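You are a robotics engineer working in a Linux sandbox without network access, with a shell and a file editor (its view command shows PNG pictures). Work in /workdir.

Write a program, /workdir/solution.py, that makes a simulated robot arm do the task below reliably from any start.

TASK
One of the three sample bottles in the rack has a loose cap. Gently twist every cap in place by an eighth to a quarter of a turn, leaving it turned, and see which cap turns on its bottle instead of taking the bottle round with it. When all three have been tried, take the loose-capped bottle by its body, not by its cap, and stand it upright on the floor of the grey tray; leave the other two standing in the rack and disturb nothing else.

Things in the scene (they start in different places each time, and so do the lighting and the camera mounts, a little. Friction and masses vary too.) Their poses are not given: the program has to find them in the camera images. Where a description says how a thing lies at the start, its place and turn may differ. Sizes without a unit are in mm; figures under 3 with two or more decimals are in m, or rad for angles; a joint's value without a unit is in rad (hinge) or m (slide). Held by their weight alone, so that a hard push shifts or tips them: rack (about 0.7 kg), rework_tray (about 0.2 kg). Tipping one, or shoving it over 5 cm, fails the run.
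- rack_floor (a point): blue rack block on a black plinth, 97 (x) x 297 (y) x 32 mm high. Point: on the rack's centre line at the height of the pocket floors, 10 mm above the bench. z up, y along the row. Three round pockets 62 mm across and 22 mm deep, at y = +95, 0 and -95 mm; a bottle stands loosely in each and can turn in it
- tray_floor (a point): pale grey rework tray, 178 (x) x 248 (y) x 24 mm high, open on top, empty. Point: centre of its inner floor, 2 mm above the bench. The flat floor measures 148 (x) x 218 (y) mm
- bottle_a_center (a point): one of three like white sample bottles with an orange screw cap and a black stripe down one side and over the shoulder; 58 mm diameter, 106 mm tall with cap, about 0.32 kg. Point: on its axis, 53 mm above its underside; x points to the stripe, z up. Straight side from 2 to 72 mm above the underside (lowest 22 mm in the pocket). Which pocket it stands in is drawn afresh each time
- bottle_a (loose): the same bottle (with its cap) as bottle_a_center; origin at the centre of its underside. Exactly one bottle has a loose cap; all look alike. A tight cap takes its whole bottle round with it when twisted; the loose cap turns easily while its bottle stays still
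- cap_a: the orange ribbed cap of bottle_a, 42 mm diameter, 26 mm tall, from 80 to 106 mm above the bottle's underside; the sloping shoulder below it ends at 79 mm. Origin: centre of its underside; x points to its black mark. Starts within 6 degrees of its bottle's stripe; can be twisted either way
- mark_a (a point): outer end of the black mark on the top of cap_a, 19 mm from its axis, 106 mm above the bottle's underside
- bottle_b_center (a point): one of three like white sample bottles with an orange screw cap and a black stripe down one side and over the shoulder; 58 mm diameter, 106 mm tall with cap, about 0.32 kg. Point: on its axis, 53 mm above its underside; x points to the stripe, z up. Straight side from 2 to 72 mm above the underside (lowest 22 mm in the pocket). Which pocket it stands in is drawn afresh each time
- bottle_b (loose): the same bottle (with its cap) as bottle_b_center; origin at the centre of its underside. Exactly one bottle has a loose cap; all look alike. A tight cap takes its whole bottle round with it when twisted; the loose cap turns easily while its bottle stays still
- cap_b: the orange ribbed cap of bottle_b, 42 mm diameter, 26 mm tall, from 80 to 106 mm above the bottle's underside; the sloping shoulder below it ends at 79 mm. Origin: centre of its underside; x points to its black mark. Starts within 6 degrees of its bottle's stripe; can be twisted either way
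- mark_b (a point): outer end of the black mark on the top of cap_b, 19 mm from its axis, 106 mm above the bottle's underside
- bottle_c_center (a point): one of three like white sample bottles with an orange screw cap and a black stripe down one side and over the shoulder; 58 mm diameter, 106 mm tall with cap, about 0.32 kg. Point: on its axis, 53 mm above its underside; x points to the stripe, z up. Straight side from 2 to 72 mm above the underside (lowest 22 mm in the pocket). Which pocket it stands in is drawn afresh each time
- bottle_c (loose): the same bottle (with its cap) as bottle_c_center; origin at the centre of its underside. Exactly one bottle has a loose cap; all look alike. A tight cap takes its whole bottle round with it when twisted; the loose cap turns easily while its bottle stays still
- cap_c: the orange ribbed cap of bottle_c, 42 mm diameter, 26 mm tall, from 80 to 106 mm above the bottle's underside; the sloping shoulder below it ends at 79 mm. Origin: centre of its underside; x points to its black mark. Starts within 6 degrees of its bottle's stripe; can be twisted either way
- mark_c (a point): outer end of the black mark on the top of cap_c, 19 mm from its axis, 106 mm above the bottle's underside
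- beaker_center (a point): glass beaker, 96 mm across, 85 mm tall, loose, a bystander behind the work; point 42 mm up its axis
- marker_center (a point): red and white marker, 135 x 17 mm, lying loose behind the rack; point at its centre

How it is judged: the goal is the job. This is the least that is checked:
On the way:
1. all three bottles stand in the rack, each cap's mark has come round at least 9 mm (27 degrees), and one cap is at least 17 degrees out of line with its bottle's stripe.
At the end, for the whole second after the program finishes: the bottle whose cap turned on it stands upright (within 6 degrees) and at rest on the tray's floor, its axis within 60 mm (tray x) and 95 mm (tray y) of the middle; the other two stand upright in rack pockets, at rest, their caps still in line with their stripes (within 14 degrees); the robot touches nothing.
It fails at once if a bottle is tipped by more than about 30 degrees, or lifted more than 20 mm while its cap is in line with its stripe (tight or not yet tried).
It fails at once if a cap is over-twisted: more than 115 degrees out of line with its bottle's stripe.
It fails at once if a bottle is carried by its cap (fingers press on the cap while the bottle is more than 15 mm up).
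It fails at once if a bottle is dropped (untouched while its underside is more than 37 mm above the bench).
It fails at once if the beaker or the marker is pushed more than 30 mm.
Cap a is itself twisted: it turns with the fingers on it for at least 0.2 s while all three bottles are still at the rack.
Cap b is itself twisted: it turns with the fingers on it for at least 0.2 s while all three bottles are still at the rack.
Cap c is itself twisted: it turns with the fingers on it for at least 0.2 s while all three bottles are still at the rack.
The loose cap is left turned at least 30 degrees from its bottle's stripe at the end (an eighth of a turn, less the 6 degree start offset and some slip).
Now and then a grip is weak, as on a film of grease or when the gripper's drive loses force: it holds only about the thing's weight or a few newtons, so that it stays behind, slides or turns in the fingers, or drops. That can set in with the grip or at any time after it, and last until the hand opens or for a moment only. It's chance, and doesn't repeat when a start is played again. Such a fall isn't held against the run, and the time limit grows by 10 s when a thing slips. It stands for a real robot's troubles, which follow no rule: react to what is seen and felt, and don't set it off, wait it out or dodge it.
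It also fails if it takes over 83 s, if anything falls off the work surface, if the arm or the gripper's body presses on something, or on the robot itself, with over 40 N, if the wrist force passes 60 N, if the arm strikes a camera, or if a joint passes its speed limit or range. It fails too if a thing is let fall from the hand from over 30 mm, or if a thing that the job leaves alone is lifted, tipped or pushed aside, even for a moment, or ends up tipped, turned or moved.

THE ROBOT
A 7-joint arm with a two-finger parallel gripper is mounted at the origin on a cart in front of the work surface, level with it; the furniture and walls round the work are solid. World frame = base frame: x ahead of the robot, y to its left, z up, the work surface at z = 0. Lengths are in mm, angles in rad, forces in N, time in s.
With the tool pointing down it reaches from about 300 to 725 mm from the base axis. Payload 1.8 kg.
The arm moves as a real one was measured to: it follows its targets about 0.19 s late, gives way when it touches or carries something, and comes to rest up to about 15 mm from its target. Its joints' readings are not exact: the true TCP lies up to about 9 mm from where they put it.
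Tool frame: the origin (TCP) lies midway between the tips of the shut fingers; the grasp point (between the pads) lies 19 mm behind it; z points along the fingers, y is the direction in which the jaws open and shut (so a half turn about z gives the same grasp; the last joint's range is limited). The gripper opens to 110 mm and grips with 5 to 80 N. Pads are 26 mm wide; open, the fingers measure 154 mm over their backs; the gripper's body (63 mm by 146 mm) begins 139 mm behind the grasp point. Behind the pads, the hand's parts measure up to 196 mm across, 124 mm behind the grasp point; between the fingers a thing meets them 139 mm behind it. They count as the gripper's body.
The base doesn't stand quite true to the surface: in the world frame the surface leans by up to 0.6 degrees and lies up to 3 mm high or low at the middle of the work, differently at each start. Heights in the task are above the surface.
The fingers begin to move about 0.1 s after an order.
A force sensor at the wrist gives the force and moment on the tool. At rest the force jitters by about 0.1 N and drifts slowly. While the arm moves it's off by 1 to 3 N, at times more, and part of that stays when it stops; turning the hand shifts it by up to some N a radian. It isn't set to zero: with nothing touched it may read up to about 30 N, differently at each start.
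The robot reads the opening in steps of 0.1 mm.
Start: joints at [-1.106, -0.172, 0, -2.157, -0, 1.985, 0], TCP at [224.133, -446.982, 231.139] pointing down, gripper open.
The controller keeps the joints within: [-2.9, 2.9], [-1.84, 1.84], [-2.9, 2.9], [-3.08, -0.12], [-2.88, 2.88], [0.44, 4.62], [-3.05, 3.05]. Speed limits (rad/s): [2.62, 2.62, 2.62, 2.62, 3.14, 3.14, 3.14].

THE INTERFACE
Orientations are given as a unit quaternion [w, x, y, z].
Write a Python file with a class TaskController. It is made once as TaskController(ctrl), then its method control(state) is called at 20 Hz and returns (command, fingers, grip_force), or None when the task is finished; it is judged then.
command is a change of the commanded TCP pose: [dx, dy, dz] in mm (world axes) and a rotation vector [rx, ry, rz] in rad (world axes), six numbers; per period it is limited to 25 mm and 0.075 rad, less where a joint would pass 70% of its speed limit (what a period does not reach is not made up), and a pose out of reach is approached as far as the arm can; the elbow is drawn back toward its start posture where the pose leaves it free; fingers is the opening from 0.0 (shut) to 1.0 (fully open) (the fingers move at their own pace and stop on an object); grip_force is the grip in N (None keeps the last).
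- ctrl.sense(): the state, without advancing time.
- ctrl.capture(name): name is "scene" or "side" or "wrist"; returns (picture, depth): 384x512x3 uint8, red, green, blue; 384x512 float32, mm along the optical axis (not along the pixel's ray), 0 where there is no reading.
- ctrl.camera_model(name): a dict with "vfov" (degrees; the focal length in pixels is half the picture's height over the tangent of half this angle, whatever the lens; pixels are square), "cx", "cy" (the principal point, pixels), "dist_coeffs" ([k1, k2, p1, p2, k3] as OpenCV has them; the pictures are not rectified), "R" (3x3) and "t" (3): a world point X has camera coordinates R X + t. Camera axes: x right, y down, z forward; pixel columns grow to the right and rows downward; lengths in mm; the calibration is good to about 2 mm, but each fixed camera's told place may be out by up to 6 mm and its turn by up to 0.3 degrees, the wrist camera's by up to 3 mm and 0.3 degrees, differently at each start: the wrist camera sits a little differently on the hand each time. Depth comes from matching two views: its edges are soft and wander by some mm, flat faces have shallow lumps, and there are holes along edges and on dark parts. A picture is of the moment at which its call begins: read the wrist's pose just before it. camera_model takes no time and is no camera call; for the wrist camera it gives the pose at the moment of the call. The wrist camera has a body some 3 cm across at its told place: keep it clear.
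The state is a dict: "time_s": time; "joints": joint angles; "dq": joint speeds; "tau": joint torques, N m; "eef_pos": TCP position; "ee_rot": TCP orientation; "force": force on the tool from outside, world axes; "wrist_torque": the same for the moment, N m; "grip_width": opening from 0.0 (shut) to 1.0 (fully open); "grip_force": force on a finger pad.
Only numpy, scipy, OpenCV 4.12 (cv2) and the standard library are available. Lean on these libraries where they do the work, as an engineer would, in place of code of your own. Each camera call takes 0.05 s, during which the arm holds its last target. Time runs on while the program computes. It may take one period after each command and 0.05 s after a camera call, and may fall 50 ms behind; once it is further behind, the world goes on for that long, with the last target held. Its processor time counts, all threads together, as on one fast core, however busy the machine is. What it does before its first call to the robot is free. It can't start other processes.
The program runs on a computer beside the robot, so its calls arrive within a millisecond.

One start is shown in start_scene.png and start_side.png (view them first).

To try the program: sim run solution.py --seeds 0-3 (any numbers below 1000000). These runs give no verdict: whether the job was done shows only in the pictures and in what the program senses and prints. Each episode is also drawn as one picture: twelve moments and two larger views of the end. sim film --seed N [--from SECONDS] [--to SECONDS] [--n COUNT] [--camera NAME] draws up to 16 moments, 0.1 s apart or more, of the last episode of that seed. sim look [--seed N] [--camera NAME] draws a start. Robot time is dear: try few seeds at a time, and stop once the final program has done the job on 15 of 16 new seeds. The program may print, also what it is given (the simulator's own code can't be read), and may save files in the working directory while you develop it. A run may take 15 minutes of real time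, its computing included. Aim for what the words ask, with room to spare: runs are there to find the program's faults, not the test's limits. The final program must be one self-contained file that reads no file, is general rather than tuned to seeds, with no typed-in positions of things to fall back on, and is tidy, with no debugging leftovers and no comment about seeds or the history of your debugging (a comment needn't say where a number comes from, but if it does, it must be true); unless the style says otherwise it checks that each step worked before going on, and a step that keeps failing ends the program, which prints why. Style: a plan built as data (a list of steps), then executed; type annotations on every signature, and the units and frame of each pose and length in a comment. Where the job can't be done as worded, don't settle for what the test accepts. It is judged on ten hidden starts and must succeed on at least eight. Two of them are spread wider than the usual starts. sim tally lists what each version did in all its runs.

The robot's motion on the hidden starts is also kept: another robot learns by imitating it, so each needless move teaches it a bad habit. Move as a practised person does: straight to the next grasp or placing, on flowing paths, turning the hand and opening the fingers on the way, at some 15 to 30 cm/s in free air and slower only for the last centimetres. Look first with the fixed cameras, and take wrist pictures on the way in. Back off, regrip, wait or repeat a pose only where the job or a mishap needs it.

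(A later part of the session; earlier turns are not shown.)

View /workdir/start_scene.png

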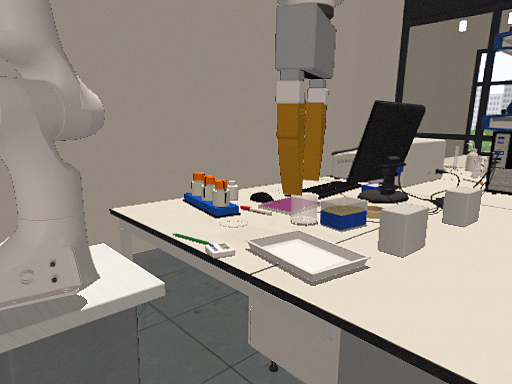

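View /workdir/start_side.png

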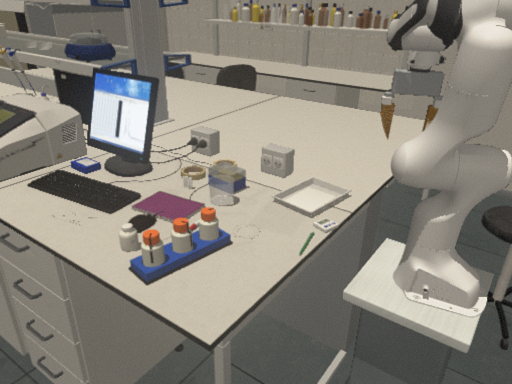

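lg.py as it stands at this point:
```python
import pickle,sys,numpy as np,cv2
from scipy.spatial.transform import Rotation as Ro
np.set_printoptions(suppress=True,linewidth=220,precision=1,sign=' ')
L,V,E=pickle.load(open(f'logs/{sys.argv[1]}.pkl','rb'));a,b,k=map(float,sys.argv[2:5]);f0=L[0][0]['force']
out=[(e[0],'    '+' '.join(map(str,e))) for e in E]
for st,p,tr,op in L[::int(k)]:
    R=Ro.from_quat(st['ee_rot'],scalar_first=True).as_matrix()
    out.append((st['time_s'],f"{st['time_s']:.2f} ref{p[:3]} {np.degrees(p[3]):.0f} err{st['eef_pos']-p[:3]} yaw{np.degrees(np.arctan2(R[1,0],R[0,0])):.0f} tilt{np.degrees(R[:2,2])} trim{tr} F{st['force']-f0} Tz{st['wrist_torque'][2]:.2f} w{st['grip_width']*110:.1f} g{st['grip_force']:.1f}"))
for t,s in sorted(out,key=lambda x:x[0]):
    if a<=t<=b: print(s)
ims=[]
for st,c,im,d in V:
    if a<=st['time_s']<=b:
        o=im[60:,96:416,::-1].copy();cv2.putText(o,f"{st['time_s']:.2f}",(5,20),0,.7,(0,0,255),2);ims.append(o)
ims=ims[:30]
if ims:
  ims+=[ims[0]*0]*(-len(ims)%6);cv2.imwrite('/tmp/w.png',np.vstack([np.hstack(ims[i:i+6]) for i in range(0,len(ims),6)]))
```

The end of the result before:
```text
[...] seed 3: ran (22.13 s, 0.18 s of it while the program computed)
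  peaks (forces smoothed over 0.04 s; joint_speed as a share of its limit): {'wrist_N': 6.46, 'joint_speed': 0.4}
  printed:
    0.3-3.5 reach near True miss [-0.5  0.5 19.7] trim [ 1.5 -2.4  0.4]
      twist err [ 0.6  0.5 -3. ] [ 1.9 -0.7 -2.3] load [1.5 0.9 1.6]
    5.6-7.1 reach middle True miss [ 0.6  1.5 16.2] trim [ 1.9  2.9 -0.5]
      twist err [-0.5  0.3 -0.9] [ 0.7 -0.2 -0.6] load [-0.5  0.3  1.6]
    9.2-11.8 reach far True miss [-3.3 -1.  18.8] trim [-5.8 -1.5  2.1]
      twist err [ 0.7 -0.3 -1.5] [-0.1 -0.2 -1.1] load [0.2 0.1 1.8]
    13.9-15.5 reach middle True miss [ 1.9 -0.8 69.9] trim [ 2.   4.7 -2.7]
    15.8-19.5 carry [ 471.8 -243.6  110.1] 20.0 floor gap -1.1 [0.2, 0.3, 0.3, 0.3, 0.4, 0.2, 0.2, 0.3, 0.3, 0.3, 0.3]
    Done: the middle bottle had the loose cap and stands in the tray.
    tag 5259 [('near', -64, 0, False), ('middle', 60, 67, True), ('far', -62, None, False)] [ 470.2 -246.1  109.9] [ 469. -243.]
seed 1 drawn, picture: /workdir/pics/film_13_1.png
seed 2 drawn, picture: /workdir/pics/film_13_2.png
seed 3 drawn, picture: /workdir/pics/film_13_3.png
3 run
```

```bash
cd /workdir; python3 lg.py 430 5.6 7.9 2;echo; python3 lg.py 430 9.6 12.6 2; echo; python3 lg.py 430 14.2 21 2
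```

View /workdir/pics/film_13_2.png

```text
5.62 ref[ 554.5   98.6  103.4] -105 err[-0.3 -0.5 -2.6] yaw-103 tilt[-0.6 -0.7] trim[-5.3  3.3  0.3] F[-0.6 -0.8  2.6] Tz0.08 w39.4 g15.0
5.72 ref[ 554.5   98.6  103.4] -105 err[-0.3 -0.4 -2.5] yaw-104 tilt[-0.6 -0.6] trim[-5.3  3.3  0.3] F[-0.4 -0.7  0.2] Tz0.07 w48.6 g0.0
    5.82 look near True [ 552.8   98.9  120.7] 154
5.87 ref[ 555.2  101.8  103.2] -105 err[-1.3 -3.2 -2.5] yaw-104 tilt[-0.7 -0.6] trim[-5.   3.3  1.1] F[-0.4 -0.7  0.1] Tz0.07 w79.9 g0.0
5.97 ref[ 557.5  111.2  102.8] -105 err[ -3.7 -12.4  -2.1] yaw-104 tilt[-0.7 -0.6] trim[-4.8  3.3  2.2] F[-0.4 -0.7  0.1] Tz0.08 w81.8 g0.0
6.07 ref[ 561.4  127.   102. ] -105 err[ -7.8 -26.5  -1.3] yaw-104 tilt[-0.7 -0.6] trim[-4.2  3.5  2.9] F[-0.4 -1.2  0.2] Tz0.08 w82.0 g0.0
    6.17 look middle False [ 575.9  187.2  116. ] None
6.22 ref[ 568.4  156.2  100.5] -105 err[-15.7 -45.    1.1] yaw-104 tilt[-0.5 -0.6] trim[-1.9  4.2  3.1] F[-0.2 -1.2 -0.3] Tz0.07 w82.0 g0.0
6.32 ref[ 571.6  169.2   99.9] -105 err[-17.4 -44.7   4.2] yaw-104 tilt[-0.2 -0.5] trim[ 0.9  5.8  2. ] F[-1.1 -2.   0.1] Tz0.08 w82.0 g0.0
6.42 ref[ 574.4  184.4  101.8] -105 err[-14.9 -39.4   4.8] yaw-104 tilt[ 0.4 -0.2] trim[ 2.6  5.1 -0.7] F[-0.7 -0.7  0.2] Tz0.07 w82.0 g0.0
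    6.47 look middle True [ 575.8  193.6  121. ] 191
6.57 ref[ 575.5  191.6  103.4] -105 err[ -7.6 -17.2   2.4] yaw-104 tilt[ 0.9  0.3] trim[ 3.3  2.2 -2.6] F[ 0.2  0.7 -0.2] Tz0.06 w82.0 g0.0
6.67 ref[ 575.8  193.4  103.8] -105 err[-3.5 -6.8 -0.6] yaw-104 tilt[ 0.9  0.6] trim[ 3.4 -0.2 -2.5] F[-0.7 -0.1 -0.5] Tz0.06 w82.0 g0.0
    6.77 look middle True [ 575.7  192.9  121.7] 188
6.82 ref[ 575.7  193.   104.5] -105 err[ 1.5  2.5 -4.2] yaw-104 tilt[ 0.8  0.8] trim[ 2.3 -1.8 -0.8] F[ 0.4  0.4  0.1] Tz0.06 w82.0 g0.0
6.92 ref[ 575.7  192.9  104.6] -105 err[ 3.2  2.8 -5.1] yaw-104 tilt[ 0.8  0.8] trim[ 1.2 -2.3  0.7] F[-0.1 -0.1 -0. ] Tz0.07 w82.0 g0.0
7.02 ref[ 575.7  192.9  104.6] -105 err[ 4.   0.7 -4.6] yaw-105 tilt[ 0.7  0.7] trim[-0.  -2.   1.8] F[-0.2 -0.6  0.2] Tz0.06 w82.0 g0.0
7.12 ref[ 575.7  192.9  104.7] -105 err[ 4.8 -1.2 -3.9] yaw-105 tilt[ 0.7  0.6] trim[-1.5 -1.3  2.8] F[-0.1 -0.7  0.1] Tz0.06 w82.0 g0.0
7.22 ref[ 575.7  192.9  104.7] -105 err[ 5.  -1.8 -3.6] yaw-105 tilt[ 0.7  0.5] trim[-3.1 -0.8  3.8] F[-0.3 -0.5  0.1] Tz0.08 w82.0 g0.0
7.32 ref[ 575.7  192.9  104.7] -105 err[ 4.6 -1.2 -3.6] yaw-105 tilt[ 0.7  0.5] trim[-4.3 -0.5  4.9] F[-0.9 -0.6 -0.1] Tz0.06 w82.0 g0.0
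7.42 ref[ 575.7  192.9  104.7] -105 err[ 3.9 -0.2 -3.2] yaw-104 tilt[ 0.6  0.4] trim[-5.3 -0.7  5.8] F[-0.2 -0.4 -0.3] Tz0.06 w82.0 g0.0
7.52 ref[ 575.7  192.9  104.7] -105 err[ 3.3  0.5 -2.2] yaw-104 tilt[ 0.7  0.3] trim[-6.2 -1.   6.2] F[-0.3 -0.3 -0.4] Tz0.07 w82.0 g0.0
7.62 ref[ 575.7  192.9  104.7] -105 err[ 2.9  0.7 -0.8] yaw-104 tilt[ 0.7  0.3] trim[-7.  -1.2  6.2] F[-0.3 -0.7  0. ] Tz0.07 w82.0 g0.0
7.72 ref[ 575.7  192.9  104.7] -105 err[ 2.9  0.3  0.4] yaw-104 tilt[ 0.7  0.2] trim[-7.8 -1.2  6.2] F[-0.2 -0.5 -0.4] Tz0.06 w82.0 g0.0
7.82 ref[ 575.7  192.9  104.7] -105 err[ 2.9 -0.2  1.2] yaw-104 tilt[ 0.8  0.1] trim[-8.7 -1.   6.2] F[-0.4 -0.4  0. ] Tz0.07 w72.9 g0.0

9.62 ref[ 575.7  192.9  104.7] -39 err[-0.6  1.   1. ] yaw-40 tilt[ 0.5  0.2] trim[-11.4  -2.4   6.2] F[ 1.8  0.3  0.1] Tz-0.01 w39.3 g15.0
9.72 ref[ 575.7  193.   105.5] -39 err[-0.6  0.8  0.4] yaw-40 tilt[ 0.5  0.2] trim[-11.2  -2.8   4.8] F[ 0.5 -0.   0.3] Tz0.04 w65.1 g0.0
    9.77 look middle True [ 575.7  192.8  121.7] 251
9.87 ref[ 575.9  193.8  111.9] -39 err[-0.6  0.1 -5.3] yaw-40 tilt[ 0.6  0.2] trim[-11.1  -3.2   4.2] F[ 0.   0.4  0. ] Tz0.05 w81.3 g0.0
9.97 ref[ 576.4  195.6  124.8] -39 err[ -0.9  -1.7 -17.8] yaw-40 tilt[ 0.6  0.2] trim[-11.   -3.4   4.1] F[ 0.   0.  -0.3] Tz0.05 w81.9 g0.0
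10.07 ref[ 577.5  199.7  137.1] -39 err[ -2.6  -6.1 -28.2] yaw-40 tilt[ 0.6  0.2] trim[-10.7  -3.3   4.6] F[ 0.2 -0.1 -0.6] Tz0.04 w82.0 g0.0
10.17 ref[ 580.1  209.6  141.4] -39 err[ -6.9 -16.6 -25.9] yaw-40 tilt[ 0.5  0. ] trim[-9.5 -2.4  6.1] F[ 0.1 -0.4 -1. ] Tz0.05 w82.0 g0.0
10.27 ref[ 584.7  226.7  141.7] -39 err[-11.5 -31.9 -14.4] yaw-39 tilt[ 0.5 -0.1] trim[-8.1 -1.2  7. ] F[ 0.1 -1.2 -0.1] Tz0.04 w82.0 g0.0
10.37 ref[ 590.7  249.2  141.8] -39 err[-15.3 -47.5  -2. ] yaw-39 tilt[ 0.8 -0.1] trim[-7.2 -0.   5.7] F[ 0.  -1.4  0.7] Tz0.05 w82.0 g0.0
10.47 ref[ 595.8  267.9  141.7] -39 err[-17.6 -52.9   7.3] yaw-39 tilt[ 1.1  0.1] trim[-5.9  1.1  2.3] F[-0.5 -1.1  0.7] Tz0.05 w82.0 g0.0
    10.57 look far False [ 600.4  285.4  121. ] None
10.62 ref[ 599.9  283.2  136.4] -39 err[-17.2 -36.8  17.5] yaw-38 tilt[ 1.3  0.5] trim[-2.4  1.5 -2.8] F[ 0.5  1.   0.7] Tz0.04 w82.0 g0.0
10.72 ref[ 600.4  285.3  124.7] -39 err[-14.5 -18.6  25.7] yaw-38 tilt[ 1.2  0.8] trim[ 0.7  1.  -5.3] F[ 0.   1.6  0.9] Tz0.02 w82.0 g0.0
10.82 ref[ 601.   284.8  112.4] -39 err[-11.2  -3.1  29.6] yaw-38 tilt[ 0.9  0.9] trim[ 3.5 -0.9 -4.9] F[ 0.2  1.1  1.3] Tz0.04 w82.0 g0.0
    10.87 look far True [ 601.5  284.2  123. ] 33
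10.97 ref[ 601.4  284.4  107.8] -39 err[-9.7  3.5 14.1] yaw-38 tilt[-0.3  0.7] trim[ 6.4 -1.8 -2.9] F[-0.   1.6 -0.4] Tz0.04 w82.0 g0.0
11.07 ref[ 601.5  284.2  105.9] -39 err[-7.7  0.6  4.6] yaw-39 tilt[-0.9  0.5] trim[ 8.3 -1.1 -0.9] F[-0.4  0.2 -0.4] Tz0.03 w82.0 g0.0
    11.17 look far True [ 601.2  284.6  122.8] 34
11.22 ref[ 601.3  284.5  105.8] -39 err[-2.2 -4.4 -3.3] yaw-39 tilt[-1.2  0.3] trim[ 8.5  1.1  1.3] F[ 0.2  0.  -0.4] Tz0.03 w82.0 g0.0
11.32 ref[ 601.2  284.6  105.8] -39 err[ 1.2 -4.5 -3. ] yaw-39 tilt[-1.   0.3] trim[ 7.7  2.3  2.1] F[ 0.  -0.2 -0.2] Tz0.04 w82.0 g0.0
11.42 ref[ 601.2  284.6  105.8] -39 err[ 3.5 -2.4 -0.5] yaw-39 tilt[-0.7  0.5] trim[ 6.4  2.5  1.6] F[ 0.5  0.1  0.3] Tz0.03 w82.0 g0.0
11.52 ref[ 601.2  284.6  105.8] -39 err[ 4.7  0.2  1.6] yaw-39 tilt[-0.4  0.5] trim[ 4.8  2.   0.7] F[ 0.4  0.1 -0. ] Tz0.04 w82.0 g0.0
11.62 ref[ 601.2  284.6  105.8] -39 err[ 4.4  1.8  1.9] yaw-39 tilt[-0.4  0.5] trim[ 3.6  1.2  0.2] F[ 0.1  0.5 -0.5] Tz0.04 w82.0 g0.0
11.72 ref[ 601.2  284.6  105.8] -39 err[ 4.1  2.4  1.8] yaw-39 tilt[-0.3  0.4] trim[ 2.6  0.5 -0.2] F[ 0.2  0.2 -0.1] Tz0.04 w82.0 g0.0
11.82 ref[ 601.2  284.6  105.8] -39 err[ 4.2  2.   1.7] yaw-39 tilt[-0.3  0.3] trim[ 1.3 -0.  -0.7] F[ 0.2 -0.   0. ] Tz0.04 w82.0 g0.0
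11.92 ref[ 601.2  284.6  105.8] -39 err[ 4.5  1.1  1.6] yaw-39 tilt[-0.3  0.2] trim[-0.1 -0.2 -1.2] F[ 0.1  0.2  0.3] Tz0.03 w82.0 g0.0
12.02 ref[ 601.2  284.6  105.8] -39 err[ 4.3  0.2  1. ] yaw-39 tilt[-0.3  0.1] trim[-1.4 -0.1 -1.3] F[ 0.2  0.1  0. ] Tz0.04 w82.0 g0.0
12.12 ref[ 601.2  284.6  105.8] -39 err[ 3.5 -0.4 -0.1] yaw-39 tilt[-0.4  0. ] trim[-2.2  0.1 -1.1] F[ 0.4  0.2 -0.3] Tz0.03 w82.0 g0.0
12.22 ref[ 601.2  284.6  105.8] -39 err[ 2.4 -0.6 -1.1] yaw-39 tilt[-0.5 -0.1] trim[-2.7  0.3 -1.1] F[ 0.5  0.   0.1] Tz0.04 w82.0 g0.0
12.32 ref[ 601.2  284.6  105.8] -39 err[ 1.5 -0.4 -1.8] yaw-39 tilt[-0.5 -0.2] trim[-3.   0.4 -1.1] F[ 0.1  0.1  0. ] Tz0.04 w72.9 g0.0
12.42 ref[ 601.2  284.6  105.8] -39 err[ 1.1 -0.3 -2.2] yaw-39 tilt[-0.6 -0.2] trim[-3.3  0.4 -1.1] F[ 0.5  0.4  0.1] Tz0.03 w39.9 g8.2
12.52 ref[ 601.2  284.6  103.7] -40 err[ 1.1 -0.2 -0.2] yaw-39 tilt[-0.5 -0.3] trim[-3.6  0.5 -1.1] F[ 0.6  0.3  0.5] Tz0.02 w39.4 g15.0

14.22 ref[ 601.   283.8  105.5] -105 err[-0.7  0.4 -2. ] yaw-104 tilt[-0.4 -0.6] trim[-3.3  0.4 -0.7] F[-0.1 -0.3 -0.3] Tz0.06 w65.3 g0.0
    14.27 look far True [ 599.7  286.2  122.7] 327
14.37 ref[ 599.4  277.8  103.8] -105 err[ 0.9  6.  -0.3] yaw-104 tilt[-0.4 -0.6] trim[-3.   0.7  0.3] F[-0.2 -0.2 -0.1] Tz0.07 w81.3 g0.0
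14.47 ref[ 596.3  265.7  100.2] -105 err[  4.   17.8   3.2] yaw-104 tilt[-0.4 -0.6] trim[-2.8  0.7  0.9] F[-0.4  0.1  0.3] Tz0.06 w96.6 g0.0
14.57 ref[ 591.5  247.6   94.8] -105 err[  8.3  33.2   7.3] yaw-104 tilt[-0.5 -0.7] trim[-2.8  0.3  1.5] F[-0.4  0.9  0.6] Tz0.06 w99.6 g0.0
14.67 ref[ 585.3  223.5   87.6] -105 err[ 14.   49.7  11.4] yaw-105 tilt[-0.5 -0.7] trim[-3.6 -0.6  2.4] F[ 0.2  1.6  1. ] Tz0.06 w99.9 g0.0
14.77 ref[ 578.5  197.4   79.9] -105 err[ 19.4  61.   14.1] yaw-105 tilt[-0.5 -0.7] trim[-5.3 -1.4  3.5] F[-0.4  1.5  0.6] Tz0.06 w100.0 g0.0
14.87 ref[ 571.7  171.4   72.2] -105 err[ 23.2  64.4  15. ] yaw-106 tilt[-0.5 -0.8] trim[-7.7 -1.4  4.7] F[ 0.3  0.6 -0.3] Tz0.06 w100.0 g0.0
14.97 ref[ 562.9  137.7   62.6] -105 err[ 26.8  69.9  17.2] yaw-106 tilt[-0.6 -0.9] trim[-10.4   0.7   6. ] F[-1.1 -0.7  0.6] Tz0.05 w100.0 g0.0
    15.02 look near True [ 552.9   99.6  121.7] 154
15.12 ref[ 558.9  122.6   58.5] -105 err[ 18.4  42.6  11.3] yaw-106 tilt[-0.9 -0.9] trim[-12.    3.5   6.7] F[-0.8 -1.1  0.3] Tz0.07 w100.0 g0.0
15.22 ref[ 556.2  112.4   55.5] -105 err[ 11.9  30.8   9.3] yaw-106 tilt[-1.  -0.9] trim[-12.1   4.9   6.7] F[ 0.1 -0.7 -0.8] Tz0.07 w100.0 g0.0
    15.32 look near True [ 552.    99.9  120.8] 153
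15.37 ref[ 553.1  103.2   52. ] -105 err[  1.9  17.5   7.2] yaw-106 tilt[-1.1 -0.7] trim[-9.8  5.7  6.4] F[-1.  -1.2  0.2] Tz0.08 w100.0 g0.0
15.47 ref[ 552.1  100.1   51. ] -105 err[-2.7 13.5  6.5] yaw-106 tilt[-1.1 -0.6] trim[-7.2  5.2  5.7] F[-0.9 -0.9  0.5] Tz0.07 w100.0 g0.0
15.57 ref[ 552.   100.2   50.7] -105 err[-5.3  9.2  5.2] yaw-106 tilt[-1.1 -0.6] trim[-4.8  3.5  4.6] F[-0.9 -0.2  0.4] Tz0.07 w100.0 g0.0
    15.62 look near True [ 552.   100.4  120.5] 154
15.72 ref[ 552.   100.4   50.6] -105 err[-5.7  4.4  3.6] yaw-106 tilt[-1.  -0.6] trim[-2.9  2.2  3.6] F[-0.2 -0.7 -0.1] Tz0.07 w100.0 g0.0
15.82 ref[ 552.   100.4   50.5] -105 err[-5.1  2.6  3.6] yaw-106 tilt[-1.  -0.5] trim[-1.6  1.6  2.5] F[-0.4 -0.1  0.1] Tz0.07 w100.0 g0.0
15.92 ref[ 552.   100.4   50.5] -105 err[-4.3  1.2  3.7] yaw-106 tilt[-0.9 -0.5] trim[-0.5  1.5  1.5] F[-0.6  0.1  0.2] Tz0.07 w100.0 g0.0
16.02 ref[ 552.   100.4   50.5] -105 err[-3.8  0.2  3.8] yaw-106 tilt[-0.8 -0.5] trim[ 0.5  1.6  0.4] F[-0.3 -0.8  0.5] Tz0.07 w100.0 g0.0
16.12 ref[ 552.   100.4   50.5] -105 err[-3.4 -0.   3.8] yaw-106 tilt[-0.8 -0.4] trim[ 1.5  1.6 -0.8] F[-0.5 -0.4  0.4] Tz0.06 w100.0 g0.0
16.22 ref[ 552.   100.4   50.5] -105 err[-3.1  0.2  3.4] yaw-106 tilt[-0.8 -0.4] trim[ 2.3  1.5 -1.7] F[-0.4 -0.5  0.4] Tz0.07 w100.0 g0.0
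16.32 ref[ 552.   100.4   50.5] -105 err[-2.8  0.5  2.6] yaw-106 tilt[-0.8 -0.4] trim[ 3.1  1.3 -2.3] F[-0.4 -0.4  0.2] Tz0.07 w100.0 g0.0
16.42 ref[ 552.   100.4   50.5] -105 err[-2.6  0.6  1.3] yaw-106 tilt[-0.8 -0.3] trim[ 3.8  1.1 -2.4] F[-0.3 -0.4  0.2] Tz0.07 w100.0 g0.0
16.52 ref[ 552.   100.4   50.5] -105 err[-2.5  0.5  0.1] yaw-106 tilt[-0.8 -0.3] trim[ 4.6  1.  -2.4] F[-0.2 -0.6  0.1] Tz0.07 w100.0 g0.0
16.62 ref[ 552.   100.4   50.5] -105 err[-2.5  0.3 -0.7] yaw-106 tilt[-0.8 -0.3] trim[ 5.3  0.9 -2.4] F[-0.7 -0.3 -0.2] Tz0.06 w74.1 g0.0
16.72 ref[ 552.   100.4   53.4] -105 err[-1.3  0.2 -3.6] yaw-106 tilt[-0.6 -0.2] trim[ 5.6  0.8 -2.2] F[-0.3 -0.6 -0.1] Tz0.09 w55.1 g39.8
    16.77 sag 0.13700883949405807
16.87 ref[ 551.8  100.5   59.1] -105 err[-1.   0.3 -9.3] yaw-106 tilt[-0.7 -0.1] trim[ 6.   0.7 -1.8] F[-1.4 -1.   0.8] Tz0.07 w55.1 g39.8
16.97 ref[ 551.6  100.5   67.6] -105 err[ -0.6   0.3 -17.7] yaw-106 tilt[-0.6 -0.1] trim[ 6.3  0.6 -0.9] F[-0.5 -0.8 -2.8] Tz0.07 w55.1 g39.8
    17.07 sag 0.1642400227558909
17.12 ref[ 550.9  100.2   87.7] -105 err[  1.6   1.  -36.6] yaw-106 tilt[-0.5 -0. ] trim[ 5.9  0.3  3.1] F[-0.6 -0.  -4.2] Tz0.07 w55.1 g39.8
17.22 ref[ 550.    96.    96.9] -105 err[  4.1   5.4 -42.8] yaw-106 tilt[-0.5 -0. ] trim[ 4.6 -0.   8.6] F[-1.5 -0.8 -6. ] Tz0.07 w55.1 g39.8
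17.32 ref[ 546.6   75.7   99.5] -105 err[  7.7  25.3 -36. ] yaw-106 tilt[-0.8  0. ] trim[ 3.3 -0.4 13.8] F[-0.9 -0.2 -5.1] Tz0.08 w55.1 g39.8
    17.37 sag 0.17228412534808513
17.47 ref[ 543.2   54.    99.5] -105 err[ 13.6  43.9 -13.2] yaw-106 tilt[-0.4  0.3] trim[ 0.6 -2.  15.9] F[-0.1  0.7 -3.9] Tz0.05 w55.1 g39.8
17.57 ref[ 539.3   30.3   99.5] -105 err[18.5 59.  -0.5] yaw-106 tilt[ 0.   0.5] trim[-3.1 -4.8 14.3] F[ 0.4  2.3 -2.6] Tz0.05 w55.1 g39.8
    17.67 sag 0.20769887079887894
17.72 ref[533.6  -5.3  99.5] -105 err[ 21.3  62.    7.5] yaw-106 tilt[ 0.2  0.5] trim[-7.7 -5.5 10.5] F[ 0.2 -0.7 -3.3] Tz0.06 w55.1 g39.8
17.82 ref[529.8 -29.   99.5] -105 err[ 18.   58.    6.2] yaw-106 tilt[-0.2  0.3] trim[-9.8 -4.2  8.9] F[ 1.   0.4 -3.1] Tz0.06 w55.1 g39.8
17.92 ref[524.1 -64.5  99.4] -105 err[ 13.1  64.4   2.4] yaw-106 tilt[-0.9  0.3] trim[-8.1 -0.4  9.4] F[-0.4 -1.6 -3.7] Tz0.07 w55.1 g39.8
    17.97 sag 0.1857721986726233
18.07 ref[520.4 -87.5  97.2] -105 err[  1.9  49.4   0.3] yaw-106 tilt[-1.7  0.3] trim[-4.7  2.9 10.5] F[-0.8 -1.2 -3.8] Tz0.07 w55.1 g39.8
18.17 ref[ 517.6 -104.8   93.5] -105 err[-0.6 47.2  3.8] yaw-106 tilt[-1.9  0.4] trim[-1.9  3.4 11. ] F[-0.3 -0.7 -4. ] Tz0.06 w55.1 g39.8
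    18.27 sag 0.13407491960339257
18.32 ref[ 515.7 -116.1   81.4] -105 err[-1.9 29.9 16.5] yaw-106 tilt[-1.6  0.4] trim[  0.1   2.9  10.2] F[ 0.6 -1.5 -3.4] Tz0.08 w55.1 g39.8
18.42 ref[ 515.6 -116.7   68.2] -105 err[-3.3 15.8 29.5] yaw-106 tilt[-1.4  0.4] trim[ 1.8  2.3  8.1] F[-0.7 -1.4 -3.1] Tz0.07 w55.1 g39.8
18.52 ref[ 515.6 -116.8   55.8] -105 err[-3.4  5.6 37.6] yaw-106 tilt[-1.   0.2] trim[ 2.8  2.2  4.7] F[-0.1 -0.8 -3.2] Tz0.07 w55.1 g39.8
    18.57 sag 0.15504132439554041
18.67 ref[ 515.6 -116.8   50.9] -105 err[-3.6 -0.4 25.8] yaw-106 tilt[-1.  -0.2] trim[ 4.   2.6  2.4] F[-0.2 -1.5 -3.6] Tz0.06 w55.1 g39.8
18.77 ref[ 515.6 -116.8   46.5] -105 err[-3.7 -0.3 17.1] yaw-106 tilt[-1.2 -0.4] trim[ 5.2  2.6  1.9] F[ 0.1 -0.3 -3.9] Tz0.06 w55.1 g39.8
18.87 ref[ 515.6 -116.8   43. ] -105 err[-3.4  1.   9.1] yaw-105 tilt[-1.4 -0.6] trim[ 6.1  2.   3.4] F[ 0.  -0.3 -4.8] Tz0.06 w55.1 g39.8
18.97 ref[ 515.6 -116.8   39.5] -105 err[-2.8  2.1  4.4] yaw-105 tilt[-1.6 -0.6] trim[ 6.8  1.2  5.4] F[-0.1  0.3 -4.8] Tz0.06 w55.1 g39.8
19.07 ref[ 515.6 -116.8   36. ] -105 err[-2.2  2.1  4.9] yaw-105 tilt[-1.6 -0.6] trim[ 7.4  0.6  6.4] F[ 0.3 -0.9 -2.6] Tz0.07 w55.1 g39.8
19.17 ref[ 515.6 -116.8   32.5] -105 err[-1.1  1.   8.5] yaw-105 tilt[-1.4 -0.6] trim[ 7.4  0.5  5.6] F[-0.5 -0.4 -3.4] Tz0.05 w55.1 g39.8
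19.27 ref[ 515.6 -116.8   29. ] -105 err[-0.9  0.5 11.6] yaw-105 tilt[-1.3 -0.6] trim[ 7.7  0.5  4.3] F[-1.7 -0.1  1.2] Tz0.08 w55.1 g39.8
19.37 ref[ 514.9 -116.3   40.6] -105 err[ 0.3 -0.1 -0. ] yaw-105 tilt[-1.3 -0.5] trim[ 7.7  0.5  4.3] F[-1.9 -0.2  2.6] Tz0.08 w55.1 g39.8
19.47 ref[ 514.9 -116.3   40.6] -105 err[ 0.8 -0.1  0. ] yaw-105 tilt[-1.2 -0.5] trim[ 7.7  0.5  4.3] F[-0.8 -0.3  0.1] Tz0.07 w64.2 g0.0
19.57 ref[ 514.9 -116.3   43.9] -105 err[ 2.  -0.1 -2.5] yaw-105 tilt[-1.1 -0.5] trim[ 6.9  0.5  1.2] F[-0.6 -0.3 -0.2] Tz0.07 w93.4 g0.0
19.67 ref[ 514.9 -116.3   53.6] -105 err[  3.1   0.  -11.5] yaw-105 tilt[-0.9 -0.4] trim[ 5.7  0.5  1.6] F[-0.3 -0.6  0.2] Tz0.06 w99.2 g0.0
19.77 ref[ 514.9 -116.3   69.9] -105 err[  3.7   0.1 -27.4] yaw-105 tilt[-0.9 -0.4] trim[ 4.6  0.5  2.3] F[-0.4 -0.3 -0.4] Tz0.07 w99.9 g0.0
19.87 ref[ 514.9 -116.3   92.6] -105 err[  6.1  -0.3 -47. ] yaw-105 tilt[-0.5 -0.4] trim[ 2.5  0.6  3.9] F[-0.7 -0.1 -1.4] Tz0.07 w100.0 g0.0
19.97 ref[ 514.9 -116.3  114.5] -105 err[  8.6  -0.2 -59.2] yaw-105 tilt[-0.1 -0.3] trim[-0.6  0.7  6.6] F[-0.5 -0.5 -2.5] Tz0.06 w100.0 g0.0
20.07 ref[ 514.9 -116.3  129.9] -105 err[  8.9   0.9 -56.2] yaw-105 tilt[-0.2  0. ] trim[-3.2  0.2  9.1] F[-0.1 -0.5 -1. ] Tz0.07 w100.0 g0.0
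20.17 ref[ 514.9 -116.3  138.7] -105 err[  8.7   2.3 -39.8] yaw-105 tilt[-0.   0.4] trim[-5.6 -0.8  9.5] F[ 0.1 -0.6 -0.1] Tz0.07 w100.0 g0.0
20.27 ref[ 514.9 -116.3  141.2] -105 err[  7.7   2.7 -16.9] yaw-105 tilt[ 0.4  0.5] trim[-7.7 -1.6  7.4] F[ 0.1  0.3  0.9] Tz0.07 w100.0 g0.0
20.37 ref[ 514.9 -116.3  141.2] -105 err[ 5.7  2.1  1.4] yaw-105 tilt[ 0.8  0.6] trim[-9.  -2.1  3.6] F[-1.1 -0.4  1.2] Tz0.07 w100.0 g0.0
20.47 ref[ 514.9 -116.3  141.2] -105 err[ 4.   0.9  9.8] yaw-105 tilt[ 1.1  0.6] trim[-9.8 -2.1 -0.1] F[-0.7 -0.2  1.7] Tz0.07 w100.0 g0.0
20.57 ref[ 514.9 -116.3  141.2] -105 err[ 1.9  0.1  9.1] yaw-106 tilt[ 1.   0.6] trim[-10.2  -2.   -1.5] F[ 0.  -0.8 -0.1] Tz0.06 w100.0 g0.0
    20.62 look near True [ 514.6 -119.3  111.7] 153
```

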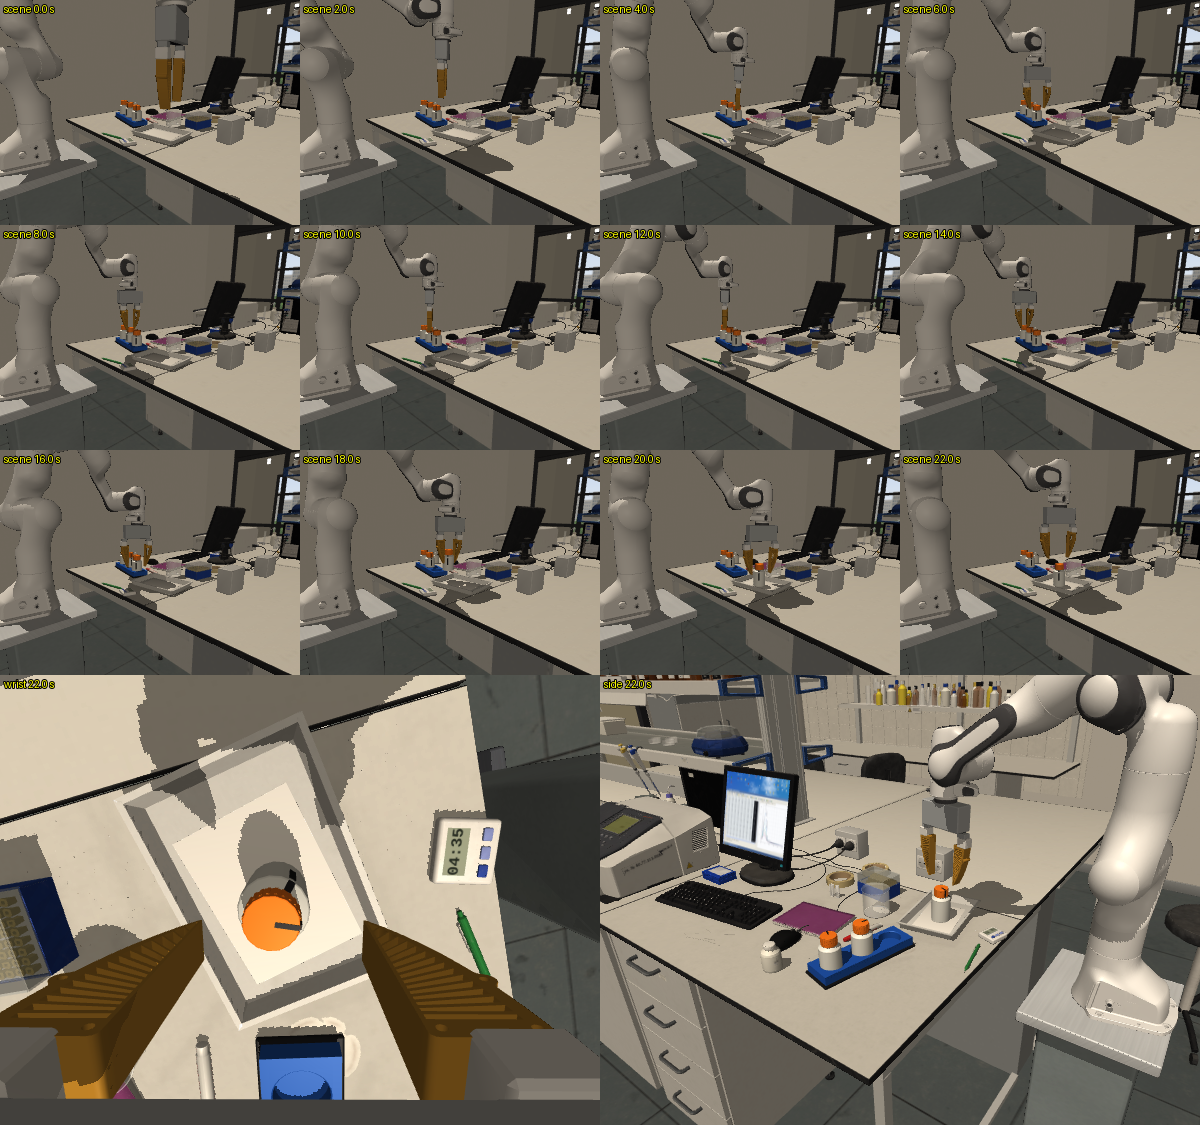

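```bash
cd /workdir; cat > model.py <<'E'
import pickle,numpy as np
from scipy.spatial.transform import Rotation as Ro
a=[0,0,0,.0825,-.0825,0,.088];d=[.333,0,.316,0,.384,0,0];al=np.array([0,-1,1,1,-1,1,1])*np.pi/2
q0=np.array([-1.106,-.172,0,-2.157,0,1.985,0])
def frames(q):
    T=np.eye(4);F=[]
    for i in range(7):
        c,s,ca,sa=np.cos(q[i]),np.sin(q[i]),np.cos(al[i]),np.sin(al[i])
        T=T@np.array([[c,-s,0,a[i]],[s*ca,c*ca,-sa,-sa*d[i]],[s*sa,c*sa,ca,ca*d[i]],[0,0,0,1]]);F.append(T)
    return np.array(F)
TL=frames(q0)[6][2,3]-.231139
def cr(z,r): return np.array([z[:,1]*r[:,2]-z[:,2]*r[:,1],z[:,2]*r[:,0]-z[:,0]*r[:,2],z[:,0]*r[:,1]-z[:,1]*r[:,0]])
def kin(q,mass=False):
    F=frames(q);z=F[:,:3,2];o=F[:,:3,3];p=o[6]+TL*z[6]
    J=np.vstack([cr(z,p-o),z.T])
    if not mass: return p,F[6,:3,:3],J
    Jf=J.copy();Jf[:3]=cr(z,o[6]+.107*z[6]-o);M=np.zeros((7,7))
    for m,c,n in((4.5,o[3],3),(3.,o[4],4),(2.2,o[6]+.13*z[6],7)):
        j=cr(z,c-o);j[:,n:]=0;M+=m*j.T@j
    return p,F[6,:3,:3],J,Jf,M
class Sim:
    def __init__(s,x): s.x=x;s.q=q0.copy();s.v=np.zeros(7);s.qd=q0.copy();s.t=0;s.H=[q0.copy()]*40;s.f=q0.copy();s.z=np.zeros(7);s.p,s.R,_=kin(q0)
    def step(s,cmd=None):
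        x=s.x
        if cmd is not None:
            s.p=s.p+cmd[:3]/1e3;s.R=Ro.from_rotvec(cmd[3:]).as_matrix()@s.R
            for k in range(2):
                p,R,J=kin(s.qd);Ji=np.linalg.pinv(J);s.qd=s.qd+Ji@np.r_[s.p-p,Ro.from_matrix(s.R@R.T).as_rotvec()]+(k==0)*.025*(np.eye(7)-Ji@J)@(q0-s.qd)
        _,_,J,Jf,M=kin(s.q,True);M=M*x[0]+np.diag([.3,.3,.3,.3,.1,.1,.1])*x[1]
        K=x[2]*Jf.T@np.diag([750,750,750,15,15,15])@Jf+x[3]*np.diag([40,30,50,25,35,25,10]);D=x[4]*Jf.T@np.diag([37,37,37,2,2,2])@Jf+x[5]*np.diag([4,6,5,5,3,2,1])
        h=.01
        for _ in range(5):
            s.H.append(s.qd);s.f=s.f+(s.H[-4]-s.f)*min(1,h/x[6])
            w=x[7:14]/np.sqrt(s.v**2+x[14]**2)
            for _ in range(3):
                v=np.linalg.solve(M+h*(D+np.diag(w))+h*h*K,M@s.v+h*K@(s.f-s.q));w=x[7:14]/np.sqrt(v**2+x[14]**2)
            s.v=v;s.q=s.q+h*v
        s.t+=.05
    def state(s):
        p,R,_=kin(s.q);return dict(time_s=s.t,eef_pos=p*1e3,ee_rot=Ro.from_matrix(R).as_quat(scalar_first=True),force=np.zeros(3),grip_width=1.,grip_force=0)
def replay(x,L):
    s=Sim(x);P=[];sp=L[0][0]['eef_pos'].copy();sR=Ro.from_quat(L[0][0]['ee_rot'],scalar_first=True)
    for i,(st,p,tr,_) in enumerate(L[:-1]):
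        m=s.state();P.append(np.r_[m['eef_pos']-st['eef_pos'],150*(Ro.from_quat(m['ee_rot'],scalar_first=True)*Ro.from_quat(st['ee_rot'],scalar_first=True).inv()).as_rotvec()])
        for _ in range(int(round((L[i+1][0]['time_s']-st['time_s'])/.05))-1): s.step()
        dp=p[:3]+tr-sp;dp*=min(1,24/(np.linalg.norm(dp)+1e-9));R=Ro.from_euler('xz',[np.pi,p[3]]);s.step(np.r_[dp,(R*sR.inv()).as_rotvec()]);sp+=dp;sR=R
    return np.array(P)
def res(u): return np.concatenate([replay(np.exp(u),L).ravel() for L in LS])
if __name__=='__main__':
    from scipy.optimize import least_squares
    from multiprocessing import Pool
    LS=[[l for l in pickle.load(open(f'logs/{n}.pkl','rb'))[0] if l[0]['time_s']<T] for n,T in(('430',16.5),('5767',14.7))]
    u0=np.log([1,1,1,1,1,1,.06,1,1,1,1,.6,.5,.3,.003])
    with Pool(4) as P:
        def jac(u): r=P.map(res,[u]+[u+.03*e for e in np.eye(15)]);return np.vstack([(np.array(r[1:])-r[0]).T/.03,2*np.eye(15)])
        r=least_squares(lambda u:np.r_[res(u),2*(u-u0)],u0,jac,max_nfev=16)
    print(np.exp(r.x).round(3),np.sqrt((r.fun[:-15].reshape(-1,6)**2).mean(0)));np.save('x.npy',np.exp(r.x))
    L=[l for l in pickle.load(open('logs/5259.pkl','rb'))[0] if l[0]['time_s']<15.5];print(np.sqrt((replay(np.exp(r.x),L)**2).mean(0)))
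E
OPENBLAS_NUM_THREADS=1 timeout 1500 python3 model.py
```

```text
[10.922  5.273  5.613 10.74   4.452  8.407  0.114  6.889  9.477  6.108
 12.48   8.647  5.566  2.361  0.   ] [2.86335529 2.33749036 1.99516467 1.32371653 0.82121596 0.84851323]
[3.72295186 2.01311553 1.57209963 0.9524803  0.63809011 1.03785254]
```

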